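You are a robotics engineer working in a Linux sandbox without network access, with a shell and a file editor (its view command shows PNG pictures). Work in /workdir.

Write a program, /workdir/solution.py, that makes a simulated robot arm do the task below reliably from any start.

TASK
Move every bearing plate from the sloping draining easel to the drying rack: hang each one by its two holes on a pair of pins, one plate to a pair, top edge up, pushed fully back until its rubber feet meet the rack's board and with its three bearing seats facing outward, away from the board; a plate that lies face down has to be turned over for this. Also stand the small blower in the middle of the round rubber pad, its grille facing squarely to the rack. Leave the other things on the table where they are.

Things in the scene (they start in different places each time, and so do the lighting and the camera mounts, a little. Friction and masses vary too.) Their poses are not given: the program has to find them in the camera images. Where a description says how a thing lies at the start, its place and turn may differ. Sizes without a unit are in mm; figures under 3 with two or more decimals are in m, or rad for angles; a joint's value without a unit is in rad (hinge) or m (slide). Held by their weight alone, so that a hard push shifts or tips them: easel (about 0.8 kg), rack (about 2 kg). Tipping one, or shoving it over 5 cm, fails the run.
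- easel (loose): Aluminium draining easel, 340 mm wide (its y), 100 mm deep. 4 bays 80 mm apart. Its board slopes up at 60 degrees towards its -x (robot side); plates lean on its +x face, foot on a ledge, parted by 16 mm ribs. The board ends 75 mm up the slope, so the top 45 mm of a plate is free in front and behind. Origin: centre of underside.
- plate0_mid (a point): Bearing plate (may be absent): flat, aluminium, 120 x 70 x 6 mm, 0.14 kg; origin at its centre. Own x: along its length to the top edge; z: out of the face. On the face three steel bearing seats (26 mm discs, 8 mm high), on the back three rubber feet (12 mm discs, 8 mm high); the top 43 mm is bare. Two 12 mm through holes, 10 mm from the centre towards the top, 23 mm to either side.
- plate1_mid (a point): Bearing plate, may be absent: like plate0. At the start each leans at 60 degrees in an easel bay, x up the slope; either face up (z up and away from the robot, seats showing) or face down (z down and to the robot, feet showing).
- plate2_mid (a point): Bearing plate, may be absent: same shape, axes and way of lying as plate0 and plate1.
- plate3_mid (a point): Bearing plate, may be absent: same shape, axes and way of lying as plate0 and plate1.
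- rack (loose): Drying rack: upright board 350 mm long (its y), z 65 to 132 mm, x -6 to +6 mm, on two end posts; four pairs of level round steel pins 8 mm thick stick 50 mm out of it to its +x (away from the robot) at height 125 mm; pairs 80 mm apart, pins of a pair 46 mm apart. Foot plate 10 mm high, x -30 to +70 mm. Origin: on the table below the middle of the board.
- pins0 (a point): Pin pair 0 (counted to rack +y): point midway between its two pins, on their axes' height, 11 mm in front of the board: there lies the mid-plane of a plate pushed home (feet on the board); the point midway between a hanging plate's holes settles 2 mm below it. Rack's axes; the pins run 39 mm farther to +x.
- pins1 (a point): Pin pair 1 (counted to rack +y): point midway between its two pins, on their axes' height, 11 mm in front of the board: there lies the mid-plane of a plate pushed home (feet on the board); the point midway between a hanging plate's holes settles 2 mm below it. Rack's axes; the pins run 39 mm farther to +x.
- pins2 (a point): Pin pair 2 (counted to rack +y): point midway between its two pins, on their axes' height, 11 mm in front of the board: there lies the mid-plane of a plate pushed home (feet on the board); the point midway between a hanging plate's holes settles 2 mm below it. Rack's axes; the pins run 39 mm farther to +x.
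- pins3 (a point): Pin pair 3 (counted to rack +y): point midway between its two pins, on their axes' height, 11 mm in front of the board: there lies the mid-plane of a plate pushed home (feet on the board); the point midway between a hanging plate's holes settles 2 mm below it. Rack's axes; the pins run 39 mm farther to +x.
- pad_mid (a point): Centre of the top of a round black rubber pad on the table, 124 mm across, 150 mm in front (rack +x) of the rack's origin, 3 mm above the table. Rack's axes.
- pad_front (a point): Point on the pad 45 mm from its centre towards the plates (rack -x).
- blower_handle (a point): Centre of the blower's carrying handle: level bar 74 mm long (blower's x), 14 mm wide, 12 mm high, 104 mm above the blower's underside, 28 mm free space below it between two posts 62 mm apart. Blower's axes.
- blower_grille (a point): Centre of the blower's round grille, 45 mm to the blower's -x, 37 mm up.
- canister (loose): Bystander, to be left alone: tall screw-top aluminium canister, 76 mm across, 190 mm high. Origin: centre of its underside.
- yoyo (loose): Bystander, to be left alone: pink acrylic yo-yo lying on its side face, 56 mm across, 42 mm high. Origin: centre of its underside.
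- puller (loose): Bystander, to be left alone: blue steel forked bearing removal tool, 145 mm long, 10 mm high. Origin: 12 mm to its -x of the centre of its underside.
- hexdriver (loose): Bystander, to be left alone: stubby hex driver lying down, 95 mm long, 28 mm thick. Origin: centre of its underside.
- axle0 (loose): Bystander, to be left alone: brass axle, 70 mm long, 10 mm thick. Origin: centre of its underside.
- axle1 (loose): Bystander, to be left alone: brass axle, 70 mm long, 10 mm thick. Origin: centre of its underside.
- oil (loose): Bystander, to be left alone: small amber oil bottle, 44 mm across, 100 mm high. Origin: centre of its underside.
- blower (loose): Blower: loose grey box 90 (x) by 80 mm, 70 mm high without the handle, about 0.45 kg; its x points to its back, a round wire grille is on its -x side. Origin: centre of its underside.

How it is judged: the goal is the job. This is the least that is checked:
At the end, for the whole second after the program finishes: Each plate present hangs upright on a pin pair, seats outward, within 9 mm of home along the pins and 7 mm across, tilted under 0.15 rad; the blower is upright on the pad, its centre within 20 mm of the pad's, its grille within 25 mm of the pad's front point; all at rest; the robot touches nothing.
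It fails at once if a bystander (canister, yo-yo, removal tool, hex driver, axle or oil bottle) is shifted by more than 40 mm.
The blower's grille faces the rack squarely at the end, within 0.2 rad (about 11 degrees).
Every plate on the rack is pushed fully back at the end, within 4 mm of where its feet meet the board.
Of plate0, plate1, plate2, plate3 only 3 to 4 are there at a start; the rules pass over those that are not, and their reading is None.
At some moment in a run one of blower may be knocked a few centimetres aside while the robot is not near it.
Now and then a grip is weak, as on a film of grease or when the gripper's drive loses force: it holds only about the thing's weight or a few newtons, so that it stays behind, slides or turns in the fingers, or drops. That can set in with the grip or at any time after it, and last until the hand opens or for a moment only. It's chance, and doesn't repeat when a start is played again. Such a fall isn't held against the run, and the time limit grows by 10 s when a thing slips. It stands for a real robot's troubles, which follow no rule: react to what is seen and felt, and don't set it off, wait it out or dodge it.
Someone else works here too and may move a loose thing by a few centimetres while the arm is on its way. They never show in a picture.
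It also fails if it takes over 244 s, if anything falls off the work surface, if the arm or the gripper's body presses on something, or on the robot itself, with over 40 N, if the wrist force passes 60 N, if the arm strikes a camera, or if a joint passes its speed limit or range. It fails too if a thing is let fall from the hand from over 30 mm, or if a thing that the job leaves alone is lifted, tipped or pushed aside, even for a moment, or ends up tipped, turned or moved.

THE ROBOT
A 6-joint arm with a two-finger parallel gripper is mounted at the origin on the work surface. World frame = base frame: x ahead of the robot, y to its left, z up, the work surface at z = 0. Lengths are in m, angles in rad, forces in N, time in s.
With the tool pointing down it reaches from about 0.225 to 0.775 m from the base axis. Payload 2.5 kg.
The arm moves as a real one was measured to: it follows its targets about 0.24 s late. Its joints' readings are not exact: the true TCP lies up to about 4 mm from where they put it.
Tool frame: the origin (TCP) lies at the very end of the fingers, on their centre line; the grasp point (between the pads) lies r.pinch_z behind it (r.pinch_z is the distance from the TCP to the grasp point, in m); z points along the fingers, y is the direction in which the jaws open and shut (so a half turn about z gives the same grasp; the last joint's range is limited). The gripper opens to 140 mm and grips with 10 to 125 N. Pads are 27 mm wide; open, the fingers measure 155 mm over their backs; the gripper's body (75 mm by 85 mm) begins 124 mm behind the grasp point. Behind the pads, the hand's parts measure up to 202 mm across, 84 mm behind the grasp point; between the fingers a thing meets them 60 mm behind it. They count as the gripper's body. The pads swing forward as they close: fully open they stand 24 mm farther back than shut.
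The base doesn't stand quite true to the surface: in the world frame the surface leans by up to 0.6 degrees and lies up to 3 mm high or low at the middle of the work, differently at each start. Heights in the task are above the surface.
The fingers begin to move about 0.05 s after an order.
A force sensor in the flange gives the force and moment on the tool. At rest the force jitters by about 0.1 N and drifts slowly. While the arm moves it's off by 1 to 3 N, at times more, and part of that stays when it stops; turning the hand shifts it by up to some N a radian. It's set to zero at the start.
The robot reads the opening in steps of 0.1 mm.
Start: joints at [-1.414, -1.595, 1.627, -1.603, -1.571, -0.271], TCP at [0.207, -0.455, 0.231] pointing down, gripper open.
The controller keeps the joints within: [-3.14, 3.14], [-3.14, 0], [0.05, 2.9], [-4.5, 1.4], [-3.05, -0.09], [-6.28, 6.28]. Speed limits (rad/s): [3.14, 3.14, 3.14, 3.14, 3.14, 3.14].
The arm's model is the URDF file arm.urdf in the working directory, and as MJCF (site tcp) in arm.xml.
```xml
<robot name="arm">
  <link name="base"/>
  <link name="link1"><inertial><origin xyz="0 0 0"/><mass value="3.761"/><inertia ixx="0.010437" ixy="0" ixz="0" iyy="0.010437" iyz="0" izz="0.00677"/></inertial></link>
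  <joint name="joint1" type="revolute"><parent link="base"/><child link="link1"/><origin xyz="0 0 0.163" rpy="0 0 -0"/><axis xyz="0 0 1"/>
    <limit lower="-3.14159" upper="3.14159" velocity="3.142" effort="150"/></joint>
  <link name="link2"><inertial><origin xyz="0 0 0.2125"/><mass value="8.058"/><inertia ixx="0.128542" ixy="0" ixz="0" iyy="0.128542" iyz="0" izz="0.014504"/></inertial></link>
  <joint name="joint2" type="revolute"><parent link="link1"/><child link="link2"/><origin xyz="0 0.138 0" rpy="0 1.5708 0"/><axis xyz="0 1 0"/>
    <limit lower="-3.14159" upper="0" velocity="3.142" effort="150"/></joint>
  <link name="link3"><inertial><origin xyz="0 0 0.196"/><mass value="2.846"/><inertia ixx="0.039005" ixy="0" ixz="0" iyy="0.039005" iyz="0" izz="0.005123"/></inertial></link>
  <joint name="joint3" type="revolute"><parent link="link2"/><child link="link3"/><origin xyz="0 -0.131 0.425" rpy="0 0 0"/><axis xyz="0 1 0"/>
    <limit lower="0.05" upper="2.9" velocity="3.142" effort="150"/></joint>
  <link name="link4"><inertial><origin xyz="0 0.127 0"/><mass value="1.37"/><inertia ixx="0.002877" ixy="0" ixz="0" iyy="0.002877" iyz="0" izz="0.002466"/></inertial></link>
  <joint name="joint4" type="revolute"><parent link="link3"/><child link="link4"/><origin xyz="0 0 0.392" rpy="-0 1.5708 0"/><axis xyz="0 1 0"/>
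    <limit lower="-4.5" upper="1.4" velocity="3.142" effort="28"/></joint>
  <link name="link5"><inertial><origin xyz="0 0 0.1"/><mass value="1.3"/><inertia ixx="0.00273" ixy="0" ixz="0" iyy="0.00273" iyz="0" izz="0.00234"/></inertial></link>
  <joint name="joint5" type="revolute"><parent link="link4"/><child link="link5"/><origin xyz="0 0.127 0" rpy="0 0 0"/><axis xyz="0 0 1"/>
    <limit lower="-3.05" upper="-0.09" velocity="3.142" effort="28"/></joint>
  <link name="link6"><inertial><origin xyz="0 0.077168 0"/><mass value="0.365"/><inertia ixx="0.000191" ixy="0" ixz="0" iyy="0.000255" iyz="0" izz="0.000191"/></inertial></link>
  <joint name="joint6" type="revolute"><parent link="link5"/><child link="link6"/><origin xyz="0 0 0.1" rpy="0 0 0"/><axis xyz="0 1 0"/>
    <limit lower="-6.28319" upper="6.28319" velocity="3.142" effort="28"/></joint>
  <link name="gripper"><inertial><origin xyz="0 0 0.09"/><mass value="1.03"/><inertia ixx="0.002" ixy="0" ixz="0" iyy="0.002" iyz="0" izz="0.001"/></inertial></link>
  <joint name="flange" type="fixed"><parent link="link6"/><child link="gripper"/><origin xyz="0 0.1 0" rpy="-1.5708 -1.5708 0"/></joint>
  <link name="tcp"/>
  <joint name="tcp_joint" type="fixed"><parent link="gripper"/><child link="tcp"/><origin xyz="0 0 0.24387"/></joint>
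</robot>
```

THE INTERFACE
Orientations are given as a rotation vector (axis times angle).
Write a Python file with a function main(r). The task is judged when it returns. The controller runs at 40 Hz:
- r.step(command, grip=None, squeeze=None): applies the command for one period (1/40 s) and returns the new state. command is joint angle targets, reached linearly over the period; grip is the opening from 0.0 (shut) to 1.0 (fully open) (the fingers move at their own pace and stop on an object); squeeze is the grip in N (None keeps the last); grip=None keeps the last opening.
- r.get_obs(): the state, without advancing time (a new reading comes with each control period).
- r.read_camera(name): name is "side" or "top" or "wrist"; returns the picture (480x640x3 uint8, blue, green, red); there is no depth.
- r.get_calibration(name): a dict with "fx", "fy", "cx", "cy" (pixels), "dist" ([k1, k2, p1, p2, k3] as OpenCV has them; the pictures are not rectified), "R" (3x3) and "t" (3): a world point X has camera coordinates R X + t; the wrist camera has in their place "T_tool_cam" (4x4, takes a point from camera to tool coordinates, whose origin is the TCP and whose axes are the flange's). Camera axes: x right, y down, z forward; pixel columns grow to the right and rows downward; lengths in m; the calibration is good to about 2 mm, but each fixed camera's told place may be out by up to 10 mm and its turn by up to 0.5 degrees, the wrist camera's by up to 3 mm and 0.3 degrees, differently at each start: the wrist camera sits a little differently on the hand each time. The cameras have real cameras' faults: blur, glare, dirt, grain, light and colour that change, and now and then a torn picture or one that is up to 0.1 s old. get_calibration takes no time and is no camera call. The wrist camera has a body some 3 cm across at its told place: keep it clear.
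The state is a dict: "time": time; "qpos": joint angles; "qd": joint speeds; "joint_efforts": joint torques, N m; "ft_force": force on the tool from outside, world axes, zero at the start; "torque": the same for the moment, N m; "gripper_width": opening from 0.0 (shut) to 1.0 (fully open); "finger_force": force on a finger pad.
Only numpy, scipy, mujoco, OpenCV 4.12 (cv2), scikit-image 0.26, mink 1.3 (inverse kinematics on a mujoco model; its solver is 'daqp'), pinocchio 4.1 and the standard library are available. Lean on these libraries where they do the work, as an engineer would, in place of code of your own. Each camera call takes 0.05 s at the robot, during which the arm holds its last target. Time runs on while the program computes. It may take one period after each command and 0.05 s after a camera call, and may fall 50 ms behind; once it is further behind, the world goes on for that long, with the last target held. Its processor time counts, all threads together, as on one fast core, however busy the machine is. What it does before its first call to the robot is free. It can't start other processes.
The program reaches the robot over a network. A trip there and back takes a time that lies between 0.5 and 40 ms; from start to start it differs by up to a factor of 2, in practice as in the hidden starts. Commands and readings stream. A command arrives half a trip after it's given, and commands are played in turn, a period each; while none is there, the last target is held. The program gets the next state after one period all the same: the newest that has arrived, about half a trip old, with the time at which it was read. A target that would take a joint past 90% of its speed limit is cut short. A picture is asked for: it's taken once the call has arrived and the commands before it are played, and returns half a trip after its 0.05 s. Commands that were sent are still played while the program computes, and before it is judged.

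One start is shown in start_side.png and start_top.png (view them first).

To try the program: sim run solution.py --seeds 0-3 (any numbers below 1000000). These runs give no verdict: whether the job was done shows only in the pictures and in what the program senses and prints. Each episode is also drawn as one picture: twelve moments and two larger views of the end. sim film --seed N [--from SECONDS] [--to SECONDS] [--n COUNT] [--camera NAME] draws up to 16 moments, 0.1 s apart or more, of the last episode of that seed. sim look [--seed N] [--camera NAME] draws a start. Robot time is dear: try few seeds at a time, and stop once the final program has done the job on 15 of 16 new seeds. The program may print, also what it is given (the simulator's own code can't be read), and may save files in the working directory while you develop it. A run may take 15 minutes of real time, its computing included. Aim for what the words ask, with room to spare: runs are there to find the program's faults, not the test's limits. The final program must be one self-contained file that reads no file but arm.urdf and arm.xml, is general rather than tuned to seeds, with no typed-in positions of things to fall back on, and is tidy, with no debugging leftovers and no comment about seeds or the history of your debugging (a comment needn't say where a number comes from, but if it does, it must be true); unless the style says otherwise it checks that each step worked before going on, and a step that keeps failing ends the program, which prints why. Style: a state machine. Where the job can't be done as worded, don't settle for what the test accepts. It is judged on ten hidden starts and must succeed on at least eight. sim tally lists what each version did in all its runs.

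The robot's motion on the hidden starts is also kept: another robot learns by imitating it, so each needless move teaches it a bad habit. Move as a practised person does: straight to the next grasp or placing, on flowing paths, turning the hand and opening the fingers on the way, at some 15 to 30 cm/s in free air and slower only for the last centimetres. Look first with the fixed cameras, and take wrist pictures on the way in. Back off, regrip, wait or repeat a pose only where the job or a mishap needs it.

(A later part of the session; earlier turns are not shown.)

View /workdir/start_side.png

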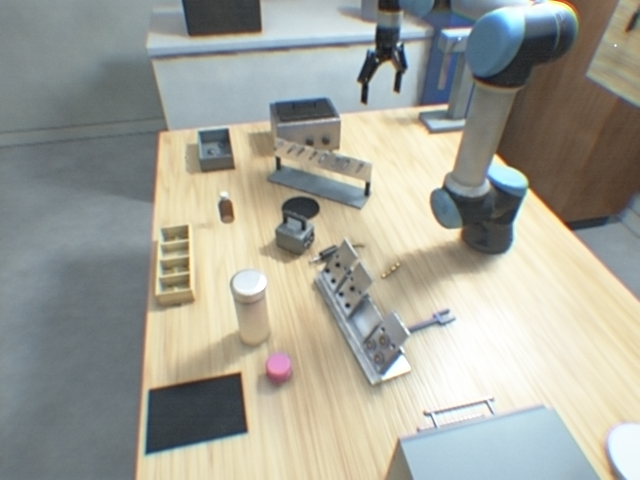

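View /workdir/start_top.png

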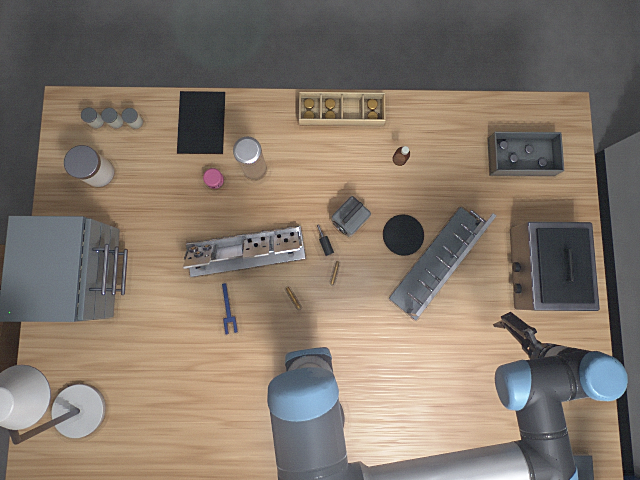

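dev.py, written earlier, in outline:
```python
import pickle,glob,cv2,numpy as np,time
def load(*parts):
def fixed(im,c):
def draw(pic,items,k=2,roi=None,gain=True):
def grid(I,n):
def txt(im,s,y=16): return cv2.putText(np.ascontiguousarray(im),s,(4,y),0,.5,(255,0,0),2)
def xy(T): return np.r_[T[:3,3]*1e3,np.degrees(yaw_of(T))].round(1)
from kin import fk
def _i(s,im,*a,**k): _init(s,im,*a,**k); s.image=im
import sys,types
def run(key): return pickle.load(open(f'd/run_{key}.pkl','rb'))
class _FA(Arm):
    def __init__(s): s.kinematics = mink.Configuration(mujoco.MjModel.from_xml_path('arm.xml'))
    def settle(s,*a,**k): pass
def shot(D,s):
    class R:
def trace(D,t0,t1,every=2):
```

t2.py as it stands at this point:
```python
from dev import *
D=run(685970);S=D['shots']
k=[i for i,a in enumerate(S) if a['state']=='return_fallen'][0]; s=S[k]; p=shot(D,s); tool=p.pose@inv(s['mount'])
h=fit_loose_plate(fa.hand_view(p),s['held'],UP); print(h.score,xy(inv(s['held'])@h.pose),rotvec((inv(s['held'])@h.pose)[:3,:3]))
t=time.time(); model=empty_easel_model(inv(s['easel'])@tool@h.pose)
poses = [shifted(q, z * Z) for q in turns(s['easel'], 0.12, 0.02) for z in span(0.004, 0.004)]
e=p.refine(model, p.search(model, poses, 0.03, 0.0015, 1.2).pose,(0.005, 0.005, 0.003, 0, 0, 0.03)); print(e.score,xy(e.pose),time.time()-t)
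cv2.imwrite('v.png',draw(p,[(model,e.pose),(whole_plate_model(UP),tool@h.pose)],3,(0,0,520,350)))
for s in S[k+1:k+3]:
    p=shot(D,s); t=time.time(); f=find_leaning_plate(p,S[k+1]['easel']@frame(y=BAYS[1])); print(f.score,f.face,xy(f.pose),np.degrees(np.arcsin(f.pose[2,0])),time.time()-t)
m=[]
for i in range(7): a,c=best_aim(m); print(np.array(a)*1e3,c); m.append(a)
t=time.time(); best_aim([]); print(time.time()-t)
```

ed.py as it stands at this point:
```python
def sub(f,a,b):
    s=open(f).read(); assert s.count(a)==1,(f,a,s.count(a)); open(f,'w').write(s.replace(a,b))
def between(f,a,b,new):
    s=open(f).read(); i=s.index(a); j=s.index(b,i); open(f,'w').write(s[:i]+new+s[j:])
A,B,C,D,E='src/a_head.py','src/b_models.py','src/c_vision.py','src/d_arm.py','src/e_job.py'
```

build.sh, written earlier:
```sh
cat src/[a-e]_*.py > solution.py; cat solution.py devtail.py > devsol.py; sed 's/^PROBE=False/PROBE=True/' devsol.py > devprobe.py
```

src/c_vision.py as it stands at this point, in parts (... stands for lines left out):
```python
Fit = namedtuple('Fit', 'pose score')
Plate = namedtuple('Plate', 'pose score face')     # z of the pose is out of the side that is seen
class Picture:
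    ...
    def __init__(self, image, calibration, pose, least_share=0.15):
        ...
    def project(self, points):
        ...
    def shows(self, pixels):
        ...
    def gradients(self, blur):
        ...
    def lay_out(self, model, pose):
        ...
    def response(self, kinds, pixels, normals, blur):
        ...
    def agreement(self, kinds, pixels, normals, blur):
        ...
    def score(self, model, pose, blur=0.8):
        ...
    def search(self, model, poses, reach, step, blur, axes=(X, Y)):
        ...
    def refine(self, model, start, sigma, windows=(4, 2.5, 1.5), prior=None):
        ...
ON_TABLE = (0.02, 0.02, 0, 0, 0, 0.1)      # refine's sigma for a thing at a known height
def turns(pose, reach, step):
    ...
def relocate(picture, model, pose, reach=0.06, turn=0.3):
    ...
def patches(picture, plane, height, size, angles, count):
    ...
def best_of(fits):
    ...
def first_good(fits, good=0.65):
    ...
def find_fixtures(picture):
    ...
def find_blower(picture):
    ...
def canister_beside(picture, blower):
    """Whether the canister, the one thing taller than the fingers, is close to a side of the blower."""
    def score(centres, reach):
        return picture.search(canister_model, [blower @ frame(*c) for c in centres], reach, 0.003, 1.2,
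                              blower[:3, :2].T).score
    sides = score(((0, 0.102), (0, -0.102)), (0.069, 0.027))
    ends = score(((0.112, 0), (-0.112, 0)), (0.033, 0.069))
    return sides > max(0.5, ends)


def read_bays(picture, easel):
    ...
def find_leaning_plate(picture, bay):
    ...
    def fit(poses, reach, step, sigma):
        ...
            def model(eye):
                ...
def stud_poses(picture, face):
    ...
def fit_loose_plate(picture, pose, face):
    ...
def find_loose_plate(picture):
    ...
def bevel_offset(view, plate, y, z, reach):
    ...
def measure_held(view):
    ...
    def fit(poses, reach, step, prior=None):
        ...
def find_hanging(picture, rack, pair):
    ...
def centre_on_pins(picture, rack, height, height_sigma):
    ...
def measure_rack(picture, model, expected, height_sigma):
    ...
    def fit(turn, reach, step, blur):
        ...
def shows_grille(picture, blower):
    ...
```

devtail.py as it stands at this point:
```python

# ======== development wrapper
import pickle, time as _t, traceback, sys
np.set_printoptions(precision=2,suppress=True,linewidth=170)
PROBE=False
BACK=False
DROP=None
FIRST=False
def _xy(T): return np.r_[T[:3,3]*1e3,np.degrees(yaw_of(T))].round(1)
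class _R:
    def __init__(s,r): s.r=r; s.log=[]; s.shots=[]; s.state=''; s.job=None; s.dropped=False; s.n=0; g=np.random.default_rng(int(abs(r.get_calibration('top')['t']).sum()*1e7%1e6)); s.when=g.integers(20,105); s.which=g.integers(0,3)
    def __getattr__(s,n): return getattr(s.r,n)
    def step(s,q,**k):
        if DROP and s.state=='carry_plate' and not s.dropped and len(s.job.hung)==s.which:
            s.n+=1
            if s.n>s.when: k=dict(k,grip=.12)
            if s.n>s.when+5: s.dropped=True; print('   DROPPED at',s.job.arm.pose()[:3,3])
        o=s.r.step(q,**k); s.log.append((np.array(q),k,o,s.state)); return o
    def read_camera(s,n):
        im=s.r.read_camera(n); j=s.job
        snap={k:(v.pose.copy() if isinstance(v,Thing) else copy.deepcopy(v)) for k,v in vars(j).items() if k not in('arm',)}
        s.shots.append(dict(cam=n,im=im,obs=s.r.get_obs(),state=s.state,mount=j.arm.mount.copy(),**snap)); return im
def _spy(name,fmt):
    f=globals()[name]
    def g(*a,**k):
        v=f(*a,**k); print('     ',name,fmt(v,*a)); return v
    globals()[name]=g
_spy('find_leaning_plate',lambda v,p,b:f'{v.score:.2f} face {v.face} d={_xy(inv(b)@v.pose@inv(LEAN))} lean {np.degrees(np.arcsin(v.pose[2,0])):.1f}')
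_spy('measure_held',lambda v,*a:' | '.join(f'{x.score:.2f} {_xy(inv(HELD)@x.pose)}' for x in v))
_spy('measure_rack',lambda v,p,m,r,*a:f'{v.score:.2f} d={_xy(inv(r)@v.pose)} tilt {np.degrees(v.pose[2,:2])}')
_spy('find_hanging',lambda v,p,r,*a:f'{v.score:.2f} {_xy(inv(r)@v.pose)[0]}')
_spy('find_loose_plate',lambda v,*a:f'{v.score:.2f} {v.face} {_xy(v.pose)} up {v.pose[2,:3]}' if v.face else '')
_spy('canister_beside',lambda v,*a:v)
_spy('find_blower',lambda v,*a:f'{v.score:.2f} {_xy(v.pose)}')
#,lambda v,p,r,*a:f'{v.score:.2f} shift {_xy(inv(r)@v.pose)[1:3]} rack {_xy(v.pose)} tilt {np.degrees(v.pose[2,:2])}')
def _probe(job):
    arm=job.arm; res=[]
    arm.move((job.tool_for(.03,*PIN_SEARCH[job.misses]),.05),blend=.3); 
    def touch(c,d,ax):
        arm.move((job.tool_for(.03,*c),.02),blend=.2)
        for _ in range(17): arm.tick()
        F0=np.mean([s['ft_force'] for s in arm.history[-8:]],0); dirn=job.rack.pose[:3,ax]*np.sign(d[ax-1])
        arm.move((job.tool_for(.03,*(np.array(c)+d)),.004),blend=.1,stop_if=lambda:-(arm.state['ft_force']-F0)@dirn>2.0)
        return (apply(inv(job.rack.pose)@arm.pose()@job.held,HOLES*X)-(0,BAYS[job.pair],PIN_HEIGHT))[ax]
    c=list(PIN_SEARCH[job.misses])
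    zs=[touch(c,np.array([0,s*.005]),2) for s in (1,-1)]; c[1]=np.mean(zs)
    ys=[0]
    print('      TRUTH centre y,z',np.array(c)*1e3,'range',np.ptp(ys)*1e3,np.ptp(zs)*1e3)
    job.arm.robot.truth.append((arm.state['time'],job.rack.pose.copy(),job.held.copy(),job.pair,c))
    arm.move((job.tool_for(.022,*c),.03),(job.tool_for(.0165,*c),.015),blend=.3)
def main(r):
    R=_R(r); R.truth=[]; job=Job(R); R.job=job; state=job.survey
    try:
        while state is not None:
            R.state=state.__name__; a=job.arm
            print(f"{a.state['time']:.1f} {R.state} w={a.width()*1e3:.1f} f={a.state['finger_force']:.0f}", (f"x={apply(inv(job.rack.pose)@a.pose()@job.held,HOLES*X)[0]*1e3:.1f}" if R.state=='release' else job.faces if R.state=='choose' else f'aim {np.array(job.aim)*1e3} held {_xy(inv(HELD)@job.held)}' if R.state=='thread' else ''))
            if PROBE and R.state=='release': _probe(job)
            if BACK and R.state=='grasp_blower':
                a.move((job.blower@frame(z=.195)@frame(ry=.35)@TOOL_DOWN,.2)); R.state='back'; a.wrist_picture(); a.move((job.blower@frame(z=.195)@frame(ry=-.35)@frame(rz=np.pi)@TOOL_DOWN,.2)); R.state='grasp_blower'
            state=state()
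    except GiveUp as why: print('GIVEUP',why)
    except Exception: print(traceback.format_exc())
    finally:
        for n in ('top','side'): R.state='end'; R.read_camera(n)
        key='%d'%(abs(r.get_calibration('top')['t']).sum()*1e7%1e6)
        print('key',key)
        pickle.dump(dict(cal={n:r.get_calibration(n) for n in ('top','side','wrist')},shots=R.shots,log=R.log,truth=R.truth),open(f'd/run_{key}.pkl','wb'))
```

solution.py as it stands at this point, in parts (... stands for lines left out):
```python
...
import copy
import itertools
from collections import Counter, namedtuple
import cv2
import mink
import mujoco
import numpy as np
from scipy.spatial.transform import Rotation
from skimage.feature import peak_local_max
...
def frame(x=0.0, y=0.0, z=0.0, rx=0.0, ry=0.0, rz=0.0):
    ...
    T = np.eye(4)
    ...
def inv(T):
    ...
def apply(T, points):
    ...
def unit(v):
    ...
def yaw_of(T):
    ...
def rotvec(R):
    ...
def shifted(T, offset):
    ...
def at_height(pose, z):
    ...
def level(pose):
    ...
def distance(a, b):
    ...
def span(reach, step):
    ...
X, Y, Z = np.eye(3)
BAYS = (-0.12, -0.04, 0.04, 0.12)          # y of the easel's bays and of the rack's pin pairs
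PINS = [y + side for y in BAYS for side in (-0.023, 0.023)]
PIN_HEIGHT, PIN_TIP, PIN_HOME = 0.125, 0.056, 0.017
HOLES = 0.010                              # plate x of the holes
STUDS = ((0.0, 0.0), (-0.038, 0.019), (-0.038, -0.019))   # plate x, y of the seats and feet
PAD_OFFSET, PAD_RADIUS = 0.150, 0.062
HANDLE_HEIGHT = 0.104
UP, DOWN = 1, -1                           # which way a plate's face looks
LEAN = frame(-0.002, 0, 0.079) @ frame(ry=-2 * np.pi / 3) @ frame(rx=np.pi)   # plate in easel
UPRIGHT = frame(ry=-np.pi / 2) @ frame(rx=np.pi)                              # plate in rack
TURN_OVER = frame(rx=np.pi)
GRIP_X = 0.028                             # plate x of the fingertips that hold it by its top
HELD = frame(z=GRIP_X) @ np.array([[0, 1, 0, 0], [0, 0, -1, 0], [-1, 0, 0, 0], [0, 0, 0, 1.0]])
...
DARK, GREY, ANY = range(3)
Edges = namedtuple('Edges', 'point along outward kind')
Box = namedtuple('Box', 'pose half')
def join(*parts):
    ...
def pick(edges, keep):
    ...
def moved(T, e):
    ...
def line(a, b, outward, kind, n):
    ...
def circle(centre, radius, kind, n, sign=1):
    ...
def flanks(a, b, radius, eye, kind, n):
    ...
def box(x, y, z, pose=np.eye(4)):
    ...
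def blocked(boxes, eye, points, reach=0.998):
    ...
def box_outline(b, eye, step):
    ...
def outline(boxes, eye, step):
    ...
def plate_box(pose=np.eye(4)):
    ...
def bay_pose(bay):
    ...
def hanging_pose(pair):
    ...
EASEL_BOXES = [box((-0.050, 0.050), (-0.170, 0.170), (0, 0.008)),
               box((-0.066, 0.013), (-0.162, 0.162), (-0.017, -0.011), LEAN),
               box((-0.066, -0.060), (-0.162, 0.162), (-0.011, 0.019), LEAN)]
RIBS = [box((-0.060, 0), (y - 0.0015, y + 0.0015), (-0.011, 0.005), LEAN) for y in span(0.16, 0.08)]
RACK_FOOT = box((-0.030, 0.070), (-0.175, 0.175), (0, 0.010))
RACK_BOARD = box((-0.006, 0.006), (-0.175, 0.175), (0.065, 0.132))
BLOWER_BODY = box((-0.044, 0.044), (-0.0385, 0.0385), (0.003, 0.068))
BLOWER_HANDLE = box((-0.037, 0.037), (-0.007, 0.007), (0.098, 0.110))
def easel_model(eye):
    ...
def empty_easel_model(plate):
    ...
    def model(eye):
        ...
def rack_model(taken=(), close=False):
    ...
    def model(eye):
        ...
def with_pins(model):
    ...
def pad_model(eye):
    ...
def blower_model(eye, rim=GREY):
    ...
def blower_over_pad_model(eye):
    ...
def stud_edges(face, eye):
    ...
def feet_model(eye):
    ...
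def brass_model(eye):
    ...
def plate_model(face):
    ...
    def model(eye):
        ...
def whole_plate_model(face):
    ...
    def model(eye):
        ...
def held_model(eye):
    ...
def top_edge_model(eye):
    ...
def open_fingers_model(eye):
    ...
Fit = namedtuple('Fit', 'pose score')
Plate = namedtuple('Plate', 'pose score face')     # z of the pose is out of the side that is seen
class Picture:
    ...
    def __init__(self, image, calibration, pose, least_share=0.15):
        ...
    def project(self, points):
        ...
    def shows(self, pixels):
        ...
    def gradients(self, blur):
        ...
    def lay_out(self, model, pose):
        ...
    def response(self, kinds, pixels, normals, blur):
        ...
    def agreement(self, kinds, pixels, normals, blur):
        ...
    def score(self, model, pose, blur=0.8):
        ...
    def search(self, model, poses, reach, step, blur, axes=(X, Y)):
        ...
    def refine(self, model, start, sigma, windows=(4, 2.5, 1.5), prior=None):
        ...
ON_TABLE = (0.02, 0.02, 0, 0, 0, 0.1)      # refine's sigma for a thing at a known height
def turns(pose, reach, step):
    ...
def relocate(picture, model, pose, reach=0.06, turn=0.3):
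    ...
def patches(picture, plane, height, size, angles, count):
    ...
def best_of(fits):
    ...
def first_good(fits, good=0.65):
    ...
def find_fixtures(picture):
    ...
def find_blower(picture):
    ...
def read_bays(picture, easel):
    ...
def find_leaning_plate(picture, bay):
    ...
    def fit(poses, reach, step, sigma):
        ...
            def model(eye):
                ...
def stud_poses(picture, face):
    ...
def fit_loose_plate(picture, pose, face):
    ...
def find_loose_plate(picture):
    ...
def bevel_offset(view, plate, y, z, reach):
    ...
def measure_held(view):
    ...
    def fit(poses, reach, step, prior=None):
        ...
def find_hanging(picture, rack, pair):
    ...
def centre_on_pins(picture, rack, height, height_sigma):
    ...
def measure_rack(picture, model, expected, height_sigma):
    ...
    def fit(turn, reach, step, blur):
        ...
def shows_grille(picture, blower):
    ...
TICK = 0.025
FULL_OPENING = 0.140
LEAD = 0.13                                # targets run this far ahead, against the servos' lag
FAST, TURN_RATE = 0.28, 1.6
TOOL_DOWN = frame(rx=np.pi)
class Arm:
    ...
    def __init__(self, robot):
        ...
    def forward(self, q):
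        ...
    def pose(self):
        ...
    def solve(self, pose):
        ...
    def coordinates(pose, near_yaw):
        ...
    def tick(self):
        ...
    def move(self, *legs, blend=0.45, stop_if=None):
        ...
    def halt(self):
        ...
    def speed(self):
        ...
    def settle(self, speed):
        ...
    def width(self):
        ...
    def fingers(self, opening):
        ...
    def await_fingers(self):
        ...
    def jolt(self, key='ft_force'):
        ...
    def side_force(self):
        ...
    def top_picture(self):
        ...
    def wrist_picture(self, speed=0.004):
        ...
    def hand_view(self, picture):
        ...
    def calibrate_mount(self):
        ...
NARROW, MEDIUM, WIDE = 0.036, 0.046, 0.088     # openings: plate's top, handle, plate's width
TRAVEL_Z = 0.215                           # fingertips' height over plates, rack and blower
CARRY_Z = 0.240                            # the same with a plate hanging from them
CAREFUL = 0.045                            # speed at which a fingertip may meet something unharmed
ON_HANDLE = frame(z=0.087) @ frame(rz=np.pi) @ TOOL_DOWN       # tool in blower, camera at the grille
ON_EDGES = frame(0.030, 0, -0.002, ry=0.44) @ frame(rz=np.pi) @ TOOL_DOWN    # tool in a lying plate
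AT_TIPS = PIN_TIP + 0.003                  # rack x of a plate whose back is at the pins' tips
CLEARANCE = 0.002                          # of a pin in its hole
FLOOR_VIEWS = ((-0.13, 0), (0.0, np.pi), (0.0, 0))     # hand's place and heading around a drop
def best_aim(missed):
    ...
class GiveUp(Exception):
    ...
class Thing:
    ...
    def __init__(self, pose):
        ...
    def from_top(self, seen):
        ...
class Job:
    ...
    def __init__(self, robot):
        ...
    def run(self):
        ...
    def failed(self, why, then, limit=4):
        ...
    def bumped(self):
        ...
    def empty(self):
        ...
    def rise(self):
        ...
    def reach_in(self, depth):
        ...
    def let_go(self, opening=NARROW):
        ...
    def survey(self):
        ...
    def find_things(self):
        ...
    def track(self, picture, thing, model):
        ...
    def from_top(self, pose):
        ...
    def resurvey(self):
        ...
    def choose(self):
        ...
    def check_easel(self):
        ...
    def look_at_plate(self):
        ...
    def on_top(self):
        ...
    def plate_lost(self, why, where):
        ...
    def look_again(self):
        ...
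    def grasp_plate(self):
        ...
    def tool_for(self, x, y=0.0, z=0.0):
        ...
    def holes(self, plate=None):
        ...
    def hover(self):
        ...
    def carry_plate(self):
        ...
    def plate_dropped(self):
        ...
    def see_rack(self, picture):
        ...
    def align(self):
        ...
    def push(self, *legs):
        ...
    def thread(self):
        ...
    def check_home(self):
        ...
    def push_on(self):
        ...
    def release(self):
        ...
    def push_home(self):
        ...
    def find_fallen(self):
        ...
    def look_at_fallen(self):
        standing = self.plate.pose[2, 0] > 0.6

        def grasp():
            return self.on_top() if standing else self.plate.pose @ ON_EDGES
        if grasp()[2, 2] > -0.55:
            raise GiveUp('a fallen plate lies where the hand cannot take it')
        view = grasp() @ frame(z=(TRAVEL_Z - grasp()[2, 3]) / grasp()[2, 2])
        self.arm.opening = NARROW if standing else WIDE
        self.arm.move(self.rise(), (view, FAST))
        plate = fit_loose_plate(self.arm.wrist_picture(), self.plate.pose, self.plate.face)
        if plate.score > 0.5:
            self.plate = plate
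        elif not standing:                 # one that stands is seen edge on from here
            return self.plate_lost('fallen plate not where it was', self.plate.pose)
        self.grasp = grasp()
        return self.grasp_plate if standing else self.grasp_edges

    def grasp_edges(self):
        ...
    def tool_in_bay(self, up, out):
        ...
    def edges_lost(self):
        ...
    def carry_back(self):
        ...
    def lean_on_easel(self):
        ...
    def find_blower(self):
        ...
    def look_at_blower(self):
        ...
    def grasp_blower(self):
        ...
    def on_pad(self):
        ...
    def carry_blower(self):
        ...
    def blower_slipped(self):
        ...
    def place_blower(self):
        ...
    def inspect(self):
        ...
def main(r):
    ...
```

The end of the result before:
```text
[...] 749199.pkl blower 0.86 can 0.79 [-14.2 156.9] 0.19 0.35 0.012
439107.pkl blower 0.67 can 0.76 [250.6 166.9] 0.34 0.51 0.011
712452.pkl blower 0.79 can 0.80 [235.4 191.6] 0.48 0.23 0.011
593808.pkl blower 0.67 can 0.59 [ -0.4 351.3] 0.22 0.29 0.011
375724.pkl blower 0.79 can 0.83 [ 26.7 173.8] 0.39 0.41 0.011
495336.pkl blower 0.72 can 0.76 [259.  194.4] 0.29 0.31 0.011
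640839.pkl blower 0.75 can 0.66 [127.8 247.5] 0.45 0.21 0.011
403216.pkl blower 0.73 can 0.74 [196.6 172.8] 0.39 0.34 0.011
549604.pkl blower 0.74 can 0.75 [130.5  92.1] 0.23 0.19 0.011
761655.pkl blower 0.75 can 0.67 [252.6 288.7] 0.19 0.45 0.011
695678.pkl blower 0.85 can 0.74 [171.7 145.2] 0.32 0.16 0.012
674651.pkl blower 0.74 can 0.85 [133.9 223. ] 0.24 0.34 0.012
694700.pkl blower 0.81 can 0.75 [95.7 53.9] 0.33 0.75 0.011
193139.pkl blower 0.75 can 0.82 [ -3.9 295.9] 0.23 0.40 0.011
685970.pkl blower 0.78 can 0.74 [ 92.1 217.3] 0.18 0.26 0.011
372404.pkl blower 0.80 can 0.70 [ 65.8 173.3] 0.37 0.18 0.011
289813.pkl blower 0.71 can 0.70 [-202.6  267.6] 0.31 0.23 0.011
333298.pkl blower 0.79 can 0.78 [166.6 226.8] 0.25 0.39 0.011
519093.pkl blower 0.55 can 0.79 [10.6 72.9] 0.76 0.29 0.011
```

```bash
cd /workdir; sed -i 's/max(0.5, ends)/max(0.53, ends)/' src/c_vision.py; sh build.sh; sim run devsol.py --seeds 19 > out.txt 2>&1; tail -32 out.txt; head -2 out.txt; sim run devdrop.py --seeds 21-23 > out2.txt 2>&1; grep -E "^seed|peaks|trying|GIVE|Done|key|Error|DROP|loose|fallen|edges|easel|carry_back|thread" out2.txt
```

```text
    25.0 release w=4.5 f=41 x=16.2
    25.2 choose w=35.5 f=0 {3: -1}
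    25.2 look_at_plate w=35.5 f=0 
          find_leaning_plate 0.78 face -1 d=[ 0.2  1.9 -0.   0.1] lean 60.0
    28.1 grasp_plate w=36.0 f=0 
    30.3 carry_plate w=4.6 f=42 
    33.8 align w=4.6 f=42 
          measure_rack 0.71 d=[ 0.7  0.3 -0.1  0.1] tilt [ 0.2  -0.18]
          measure_held 0.85 [ 0.8 -1.1  0.  -0.6] | 0.86 [ 1.  -1.1  0.  -0.6]
    34.0 thread w=4.6 f=42 aim [0. 0.] held [ 0.5 -1.1  0.  -0.6]
    36.0 check_home w=4.5 f=42 
          measure_rack 0.67 d=[-0.7 -0.4 -0.  -0.1] tilt [-0.07 -0.16]
    36.1 release w=4.5 f=42 x=16.0
    36.3 choose w=35.5 f=0 {}
    36.3 check_easel w=35.5 f=0 
    36.3 find_blower w=35.5 f=0 
          find_blower 0.52 [709.4 174.5  -0.  -24.8]
          canister_beside True
    36.3 look_at_blower w=35.5 f=0 
    39.9 grasp_blower w=104.0 f=0 
    42.9 carry_blower w=71.7 f=62 
    44.9 place_blower w=71.7 f=62 
          measure_rack 0.66 d=[-0.1  1.2 -0.1 -0.2] tilt [-0.12 -0.11]
    46.9 inspect w=103.3 f=0 
          measure_rack 0.74 d=[-1.5  1.5  0.4  0.1] tilt [ 0.15 -0.16]
          find_hanging 0.56 16.5
          find_hanging 0.61 16.7
          find_hanging 0.64 16.7
    Done: 3 plates hung, blower on its pad.
    key 519093
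seed 19 drawn, picture: /workdir/pics/film_56_19.png
1 run
seed 19: ran (50.15 s, 1.08 s of it while the program computed)
  peaks (forces smoothed over 0.04 s; joint_speed as a share of its limit): {'wrist_N': 20.56, 'joint_speed': 0.66}; upsets: ['blower knocked at 7.5 s']
seed 21: ran (59.98 s, 1.02 s of it while the program computed)
  peaks (forces smoothed over 0.04 s; joint_speed as a share of its limit): {'wrist_N': 14.52, 'joint_speed': 0.6}; upsets: ['blower knocked at 31.5 s']
    8.1 thread w=4.5 f=42 aim [0. 0.] held [-3.  -1.3  0.3 -0.7]
    9.6 s: plate missed the pins; trying again
    9.8 thread w=4.5 f=42 aim [0.  2.2] held [-3.3 -1.4  0.3 -0.8]
    10.9 s: plate missed the pins; trying again
    11.1 thread w=4.5 f=42 aim [ 0.2 -3. ] held [-3.4 -1.5  0.3 -0.8]
    20.5 thread w=4.5 f=42 aim [0. 0.] held [ 0.5 -0.3  0.6 -0.3]
       DROPPED at [0.42 0.21 0.15]
    28.6 s: plate stayed behind; trying again
    35.2 thread w=4.5 f=42 aim [0. 0.] held [-1.1 -1.6  0.3 -0.3]
    46.9 thread w=4.7 f=35 aim [0. 0.] held [ 0.3 -0.7  0.3 -0.5]
    Done: 4 plates hung, blower on its pad.
    key 630311
seed 22: ran (62.78 s, 0.82 s of it while the program computed)
  peaks (forces smoothed over 0.04 s; joint_speed as a share of its limit): {'wrist_N': 10.21, 'joint_speed': 0.69}
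    8.4 thread w=4.4 f=42 aim [0. 0.] held [-4.2 -1.1  0.6 -0.3]
    18.6 thread w=4.6 f=41 aim [0. 0.] held [ 0.3 -1.   0.3 -0.6]
       DROPPED at [0.52 0.29 0.14]
    27.0 s: plate stayed behind; trying again
    30.8 s: plate stayed behind; trying again
    37.6 thread w=4.6 f=41 aim [0. 0.] held [ 0.6 -0.8  0.7 -0.9]
    49.6 thread w=4.5 f=41 aim [0. 0.] held [-0.  -0.5  0.4 -0.5]
    Done: 4 plates hung, blower on its pad.
    key 341869
seed 23: ran (83.24 s, 2.67 s of it while the program computed)
  peaks (forces smoothed over 0.04 s; joint_speed as a share of its limit): {'wrist_N': 22.13, 'joint_speed': 0.7}; upsets: ['rack was moved 27 mm at 1.6 s', 'blower knocked at 31.7 s']
    8.1 thread w=4.5 f=41 aim [0. 0.] held [2.3 0.4 0.3 0.2]
    18.0 thread w=4.4 f=41 aim [0. 0.] held [-0.1 -0.   0.2  0. ]
    19.5 s: plate missed the pins; trying again
    19.8 thread w=4.4 f=41 aim [-0.2  2. ] held [-0.3 -0.2  0.1  0.1]
       DROPPED at [0.57 0.2  0.24]
    28.2 s: plate slipped from the fingers; trying again
    35.9 thread w=4.5 f=42 aim [0. 0.] held [ 0.6 -0.1  0.2  0.4]
    38.1 find_fallen w=35.7 f=0 
          find_loose_plate 0.84 -1 [671.  158.6  17.4 125.7] up [-0.09 -0.13  0.99]
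    40.7 look_at_fallen w=36.0 f=0 
    42.6 s: fallen plate not where it was; trying again
    42.6 find_fallen w=88.0 f=0 
          find_loose_plate 0.88 -1 [672.2 159.1  18.1 126.4] up [-0.08  0.04  1.  ]
    44.4 look_at_fallen w=36.0 f=0 
    46.4 s: fallen plate not where it was; trying again
    46.4 find_fallen w=88.0 f=0 
          find_loose_plate 0.88 -1 [672.  159.   17.  126.3] up [-0.06  0.09  0.99]
    48.1 look_at_fallen w=36.0 f=0 
    50.1 grasp_edges w=88.0 f=0 
    57.6 s: fallen plate missed; trying again
    57.6 look_at_fallen w=88.0 f=0 
    59.2 grasp_edges w=88.0 f=0 
    65.0 s: fallen plate missed; trying again
    65.0 look_at_fallen w=88.0 f=0 
    66.8 s: fallen plate not where it was; trying again
    66.8 find_fallen w=88.0 f=0 
          find_loose_plate 0.87 -1 [672.3 159.   17.7 126.4] up [-0.06  0.05  1.  ]
    68.5 look_at_fallen w=36.0 f=0 
    70.5 s: fallen plate not where it was; trying again
    70.5 find_fallen w=88.0 f=0 
          find_loose_plate 0.87 -1 [672.3 159.1  17.2 126.4] up [-0.07  0.05  1.  ]
    72.1 look_at_fallen w=36.0 f=0 
    74.1 grasp_edges w=88.0 f=0 
    GIVEUP fallen plate missed
    key 593181
seed 21 drawn, picture: /workdir/pics/film_59_21.png
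seed 22 drawn, picture: /workdir/pics/film_59_22.png
seed 23 drawn, picture: /workdir/pics/film_59_23.png
```

```bash
cd /workdir; cat > t2.py <<'E'
from dev import *
D=run(593181);S=D['shots']; I=[]
for k,s in enumerate(S):
    if s['state']=='look_at_fallen' and len(I)<3:
        p=shot(D,s); f=fit_loose_plate(p,s['plate'].pose,s['plate'].face); print(f.score,xy(inv(s['plate'].pose)@f.pose),np.degrees(rotvec((inv(s['plate'].pose)@f.pose)[:3,:3]))); g=find_loose_plate(p); print('  ',g.score,xy(inv(s['plate'].pose)@g.pose),np.degrees(rotvec((inv(s['plate'].pose)@g.pose)[:3,:3])))
        I.append(draw(p,[(whole_plate_model(DOWN),f.pose)],2,(140,20,500,340)))
cv2.imwrite('v.png',grid(I,3)); trace(D,54,57.2,5)
E
python3 t2.py
```

View /workdir/v.png

View /workdir/pics/film_56_19.png

```text
0.45837345719337463 [ 2.7 -0.1  8.1 -0.1] [ 6.2046 -7.385   0.3148]
   0.4581727683544159 [ 2.7 -0.2  8.1 -0.1] [ 6.2715 -7.3808  0.3064]
0.48335012793540955 [3.4 0.5 8.8 0.1] [-2.4807 -7.3096 -0.01  ]
   0.48310962319374084 [3.4 0.5 8.8 0.2] [-2.4816 -7.3046 -0.0056]
0.5031114816665649 [2.9 0.2 8.4 0.2] [-4.441  -6.3326 -0.0164]
   0.5257807970046997 [ -6.3   1.7 -23.2   0. ] [ 4.0658 10.6751 -0.3512]
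54.02 grasp_edges [639.5 206.   82.4] [ 1.6 -2.3 -6.8] [-0.9  1.   0.5] [0.61 0.39 0.03] 88.0 0.0
54.14 grasp_edges [640.3 204.9  79. ] [ 1.6 -2.3 -6.8] [-0.1  1.   0. ] [0.6  0.4  0.02] 88.0 0.0
54.27 grasp_edges [641.1 203.7  75.5] [ 1.6 -2.3 -6.8] [-0.1  1.   0.3] [0.61 0.39 0.03] 88.0 0.0
54.39 grasp_edges [641.9 202.5  72. ] [ 1.6 -2.3 -6.8] [-0.3  1.2  0.7] [0.62 0.38 0.04] 88.0 0.0
54.52 grasp_edges [642.7 201.3  68.6] [ 1.6 -2.3 -6.8] [-0.2  1.4  0.3] [0.61 0.4  0.04] 88.0 0.0
54.64 grasp_edges [643.5 200.1  65.1] [ 1.6 -2.3 -6.8] [-0.3  0.7  1. ] [0.61 0.39 0.03] 88.0 0.0
54.77 grasp_edges [644.3 199.   61.6] [ 1.6 -2.3 -6.8] [-0.6  0.4  0.3] [0.62 0.38 0.02] 88.0 0.0
54.89 grasp_edges [645.1 197.8  58.1] [ 1.6 -2.3 -6.8] [-0.5  0.8  0.9] [0.62 0.39 0.03] 88.0 0.0
55.02 grasp_edges [645.9 196.6  54.7] [ 1.6 -2.3 -6.8] [-0.2  1.2  0.9] [0.62 0.38 0.04] 88.0 0.0
55.14 grasp_edges [646.7 195.4  51.2] [ 1.6 -2.3 -6.8] [-0.6  1.3  0.7] [0.62 0.39 0.04] 88.0 0.0
55.27 grasp_edges [647.5 194.2  47.7] [ 1.6 -2.3 -6.8] [0.  1.1 0.7] [0.62 0.38 0.03] 88.0 0.0
55.39 grasp_edges [648.3 193.   44.2] [ 1.6 -2.3 -6.8] [-0.5  1.2  0.5] [0.61 0.39 0.04] 88.0 0.0
55.52 grasp_edges [649.1 191.8  40.8] [ 1.5 -2.3 -6.8] [-0.4  1.5  0.4] [0.61 0.38 0.05] 88.0 0.0
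55.64 grasp_edges [649.9 190.7  37.3] [ 1.5 -2.2 -6.5] [-0.2  1.   0.2] [0.62 0.39 0.05] 88.0 0.0
55.77 grasp_edges [650.8 189.7  34.1] [-0.2  0.1  0.5] [-2.9  3.8 11.1] [ 0.19  1.05 -0.26] 88.1 5.3
55.89 grasp_edges [651.6 189.3  34.1] [-2.3  2.4  6.2] [-2.3  2.1 11.9] [-0.35  0.74 -0.19] 88.1 5.5
56.02 grasp_edges [650.4 190.2  36.1] [-0.7  1.   2.8] [-0.8  0.7  0.1] [0.62 0.42 0.02] 88.0 0.0
56.14 grasp_edges [649.9 191.1  38.2] [-0.2  0.2  0.5] [-0.3  1.1 -0. ] [0.61 0.39 0.04] 82.1 0.0
56.27 grasp_edges [649.8 191.2  38.6] [-0.1  0.   0.1] [-0.5  1.  -0. ] [0.61 0.39 0.03] 51.1 0.0
56.39 grasp_edges [649.7 191.2  38.7] [-0.  0.  0.] [-0.2  1.1  0.3] [0.61 0.4  0.04] 19.8 0.0
56.52 grasp_edges [649.7 191.2  38.7] [-0.  0.  0.] [-0.4  1.1  0.2] [0.61 0.4  0.04] 0.1 0.0
56.64 grasp_edges [649.7 191.2  38.7] [-0. -0.  0.] [-0.2  0.8  0.2] [0.61 0.4  0.04] 18.2 0.0
56.77 grasp_edges [649.7 191.2  38.7] [0. 0. 0.] [-0.4  1.1  0.2] [0.61 0.41 0.03] 49.4 0.0
56.89 grasp_edges [649.7 191.2  38.7] [0. 0. 0.] [-0.3  0.9  0.4] [0.61 0.42 0.02] 80.6 0.0
57.02 grasp_edges [649.7 191.2  38.7] [-0.7  1.   2.9] [-0.4  0.9  0.1] [0.6  0.39 0.04] 88.0 0.0
57.14 grasp_edges [649.3 191.6  39.8] [-3.8  5.8 17.1] [ 0.   0.3 -0.5] [0.61 0.4  0.04] 88.0 0.0
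```

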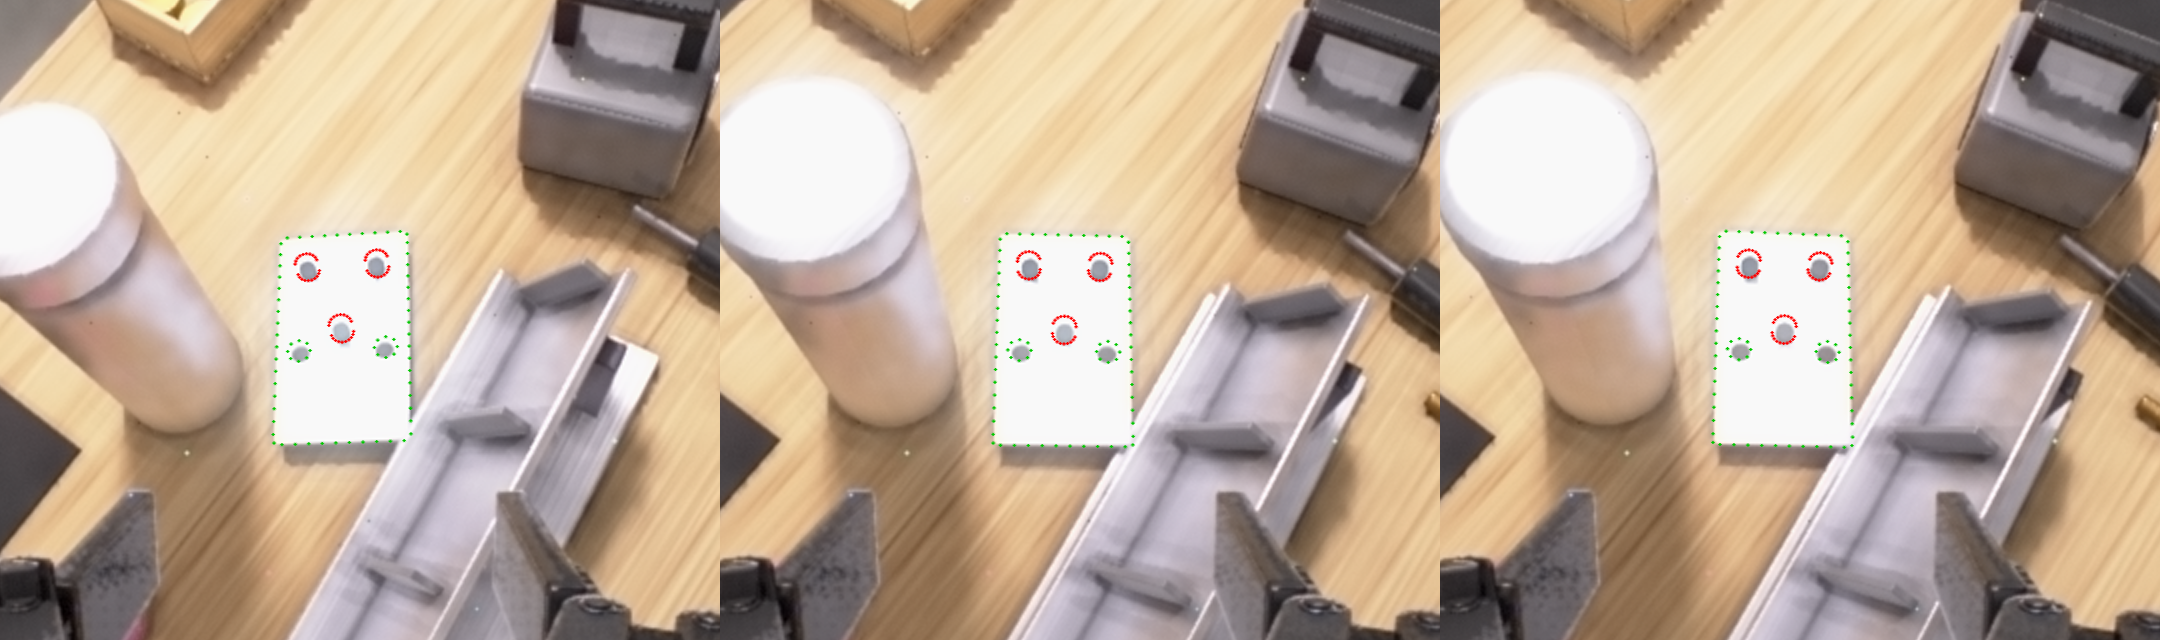

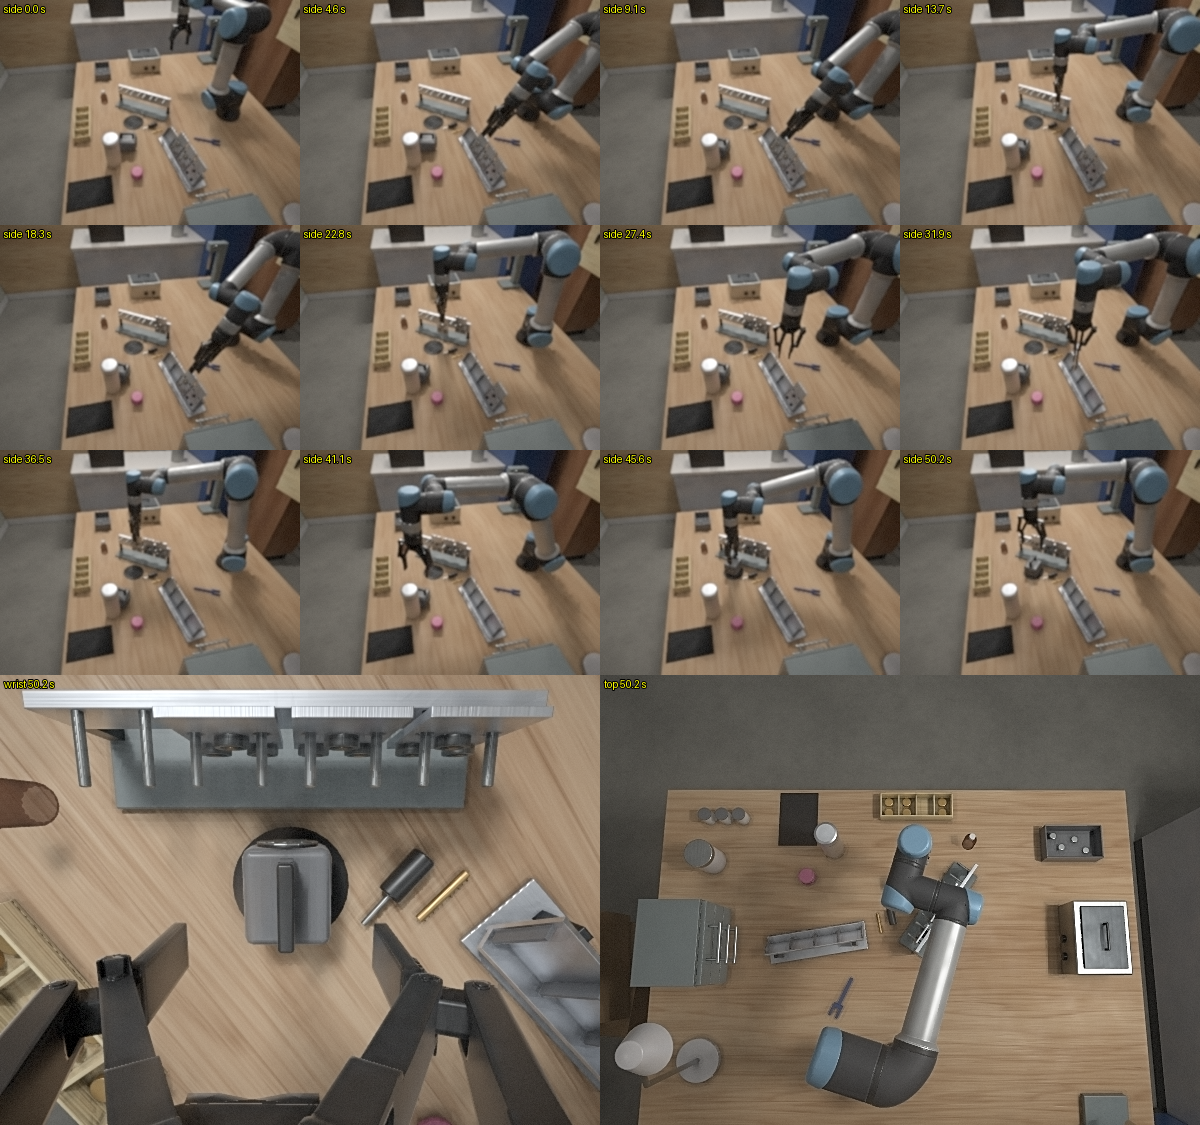

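```bash
cd /workdir; python3 - <<'E'
from ed import *
sub(E,"""        if plate.score > 0.5:
            self.plate = plate
        elif not standing:                 # one that stands is seen edge on from here
""","""        if plate.score > max(0.5, self.plate.score - 0.2):
            self.plate = plate
        elif plate.score < 0.35 and not standing:      # one that stands is seen edge on from here
""")
T='devtail.py'
s=open(T).read().replace("PIN_SEARCH[job.misses]","job.aim"); open(T,'w').write(s)
sub(T,"arm.move((job.tool_for(.022,*c),.03),(job.tool_for(.0165,*c),.015),blend=.3)","arm.move((job.tool_for(.022,*job.aim),.03),(job.tool_for(.0165,*job.aim),.015),blend=.3)")
sub(T,"            state=state()\n","            state=state()\n            if PROBE and R.state=='release':\n                R.state='after'; a.wrist_picture(); a.wrist_picture()\n")
E
sh build.sh; sim run devprobe.py --seeds 24-27 > out.txt 2>&1; grep -E "^seed|peaks|trying|GIVE|Done|key|Error|thread|TRUTH" out.txt
```

```text
seed 24: ran (64.48 s, 1.07 s of it while the program computed)
  peaks (forces smoothed over 0.04 s; joint_speed as a share of its limit): {'wrist_N': 17.59, 'joint_speed': 0.75}; upsets: ['rack was moved 35 mm at 1.3 s', 'blower knocked at 38.8 s']
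    8.8 thread w=4.6 f=42 aim [0. 0.] held [ 1.6 -0.8  0.4 -0.5]
          TRUTH centre y,z [ 0.   -0.71] range 0.0 4.325104615078984
    21.3 s: plate not between the fingers; trying again
    28.4 thread w=4.5 f=42 aim [0. 0.] held [ 1.  -0.2  0.5  0.3]
          TRUTH centre y,z [ 0.   -0.34] range 0.0 4.327169043817802
    45.2 thread w=4.5 f=42 aim [0. 0.] held [-0.3 -0.6  0.5  0.1]
          TRUTH centre y,z [ 0.   -1.92] range 0.0 4.241657734076865
    Done: 3 plates hung, blower on its pad.
    key 475589
seed 25: ran (55.68 s, 1.13 s of it while the program computed)
  peaks (forces smoothed over 0.04 s; joint_speed as a share of its limit): {'wrist_N': 12.02, 'joint_speed': 0.62}
    7.7 thread w=5.5 f=14 aim [0. 0.] held [-2.2 -0.9  0.2  0.1]
    9.1 s: plate missed the pins; trying again
    9.3 thread w=4.1 f=43 aim [0. 0.] held [-7.7 -0.   0.2 -0.7]
          TRUTH centre y,z [0.   0.29] range 0.0 3.890129420697941
    22.7 thread w=4.1 f=43 aim [0. 0.] held [-9.3 -0.7  0.3 -0.8]
          TRUTH centre y,z [ 0.   -2.09] range 0.0 4.1378266139038695
    37.9 thread w=4.4 f=42 aim [0. 0.] held [-1.6 -0.6  0.1  0.3]
          TRUTH centre y,z [ 0.   -0.22] range 0.0 4.198705633564059
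    Done: 3 plates hung, blower on its pad.
    key 418343
seed 26: ran (62.31 s, 0.83 s of it while the program computed)
  peaks (forces smoothed over 0.04 s; joint_speed as a share of its limit): {'wrist_N': 16.14, 'joint_speed': 0.7}; upsets: ['blower knocked at 14.5 s']
    9.1 thread w=4.3 f=42 aim [0. 0.] held [-4.7 -1.   0.4 -0.2]
    10.5 s: plate missed the pins; trying again
    10.8 thread w=4.3 f=42 aim [0. 0.] held [-9.8 -3.3  0.6 -2.3]
    11.9 s: plate missed the pins; trying again
    12.1 thread w=4.3 f=42 aim [ 0.2 -0.6] held [-3.6 -0.2  0.4  0.4]
          TRUTH centre y,z [ 0.2  -0.22] range 0.0 4.009711956228595
    27.5 thread w=4.5 f=42 aim [0. 0.] held [ 0.5 -0.3  0.  -0.4]
          TRUTH centre y,z [0.   2.04] range 0.0 4.429081305102126
    44.6 thread w=4.4 f=42 aim [0. 0.] held [-0.6  0.  -0.1  0.2]
          TRUTH centre y,z [0.   0.02] range 0.0 4.3186739796222255
    Done: 3 plates hung, blower on its pad.
    key 459171
seed 27: ran (69.42 s, 0.62 s of it while the program computed)
  peaks (forces smoothed over 0.04 s; joint_speed as a share of its limit): {'wrist_N': 18.08, 'joint_speed': 0.65}; upsets: ['rack was moved 32 mm at 1.7 s']
    8.3 thread w=4.6 f=42 aim [0. 0.] held [ 1.4  0.   0.2 -0.3]
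          TRUTH centre y,z [0.  2.4] range 0.0 4.333780703720091
    22.5 thread w=4.5 f=42 aim [0. 0.] held [-0.1 -0.5  0.2 -0.5]
          TRUTH centre y,z [0.   0.06] range 0.0 0.28432160753245894
    36.2 thread w=4.5 f=42 aim [0. 0.] held [0.6 0.2 0.5 0.5]
          TRUTH centre y,z [0.   0.58] range 0.0 4.2865406866959415
    51.9 thread w=4.5 f=42 aim [0. 0.] held [-0.3 -0.3  0.4  0.4]
          TRUTH centre y,z [ 0.   -0.59] range 0.0 4.341394319814201
    Done: 4 plates hung, blower on its pad.
    key 419574
seed 24 drawn, picture: /workdir/pics/film_63_24.png
seed 25 drawn, picture: /workdir/pics/film_63_25.png
seed 26 drawn, picture: /workdir/pics/film_63_26.png
seed 27 drawn, picture: /workdir/pics/film_63_27.png
```

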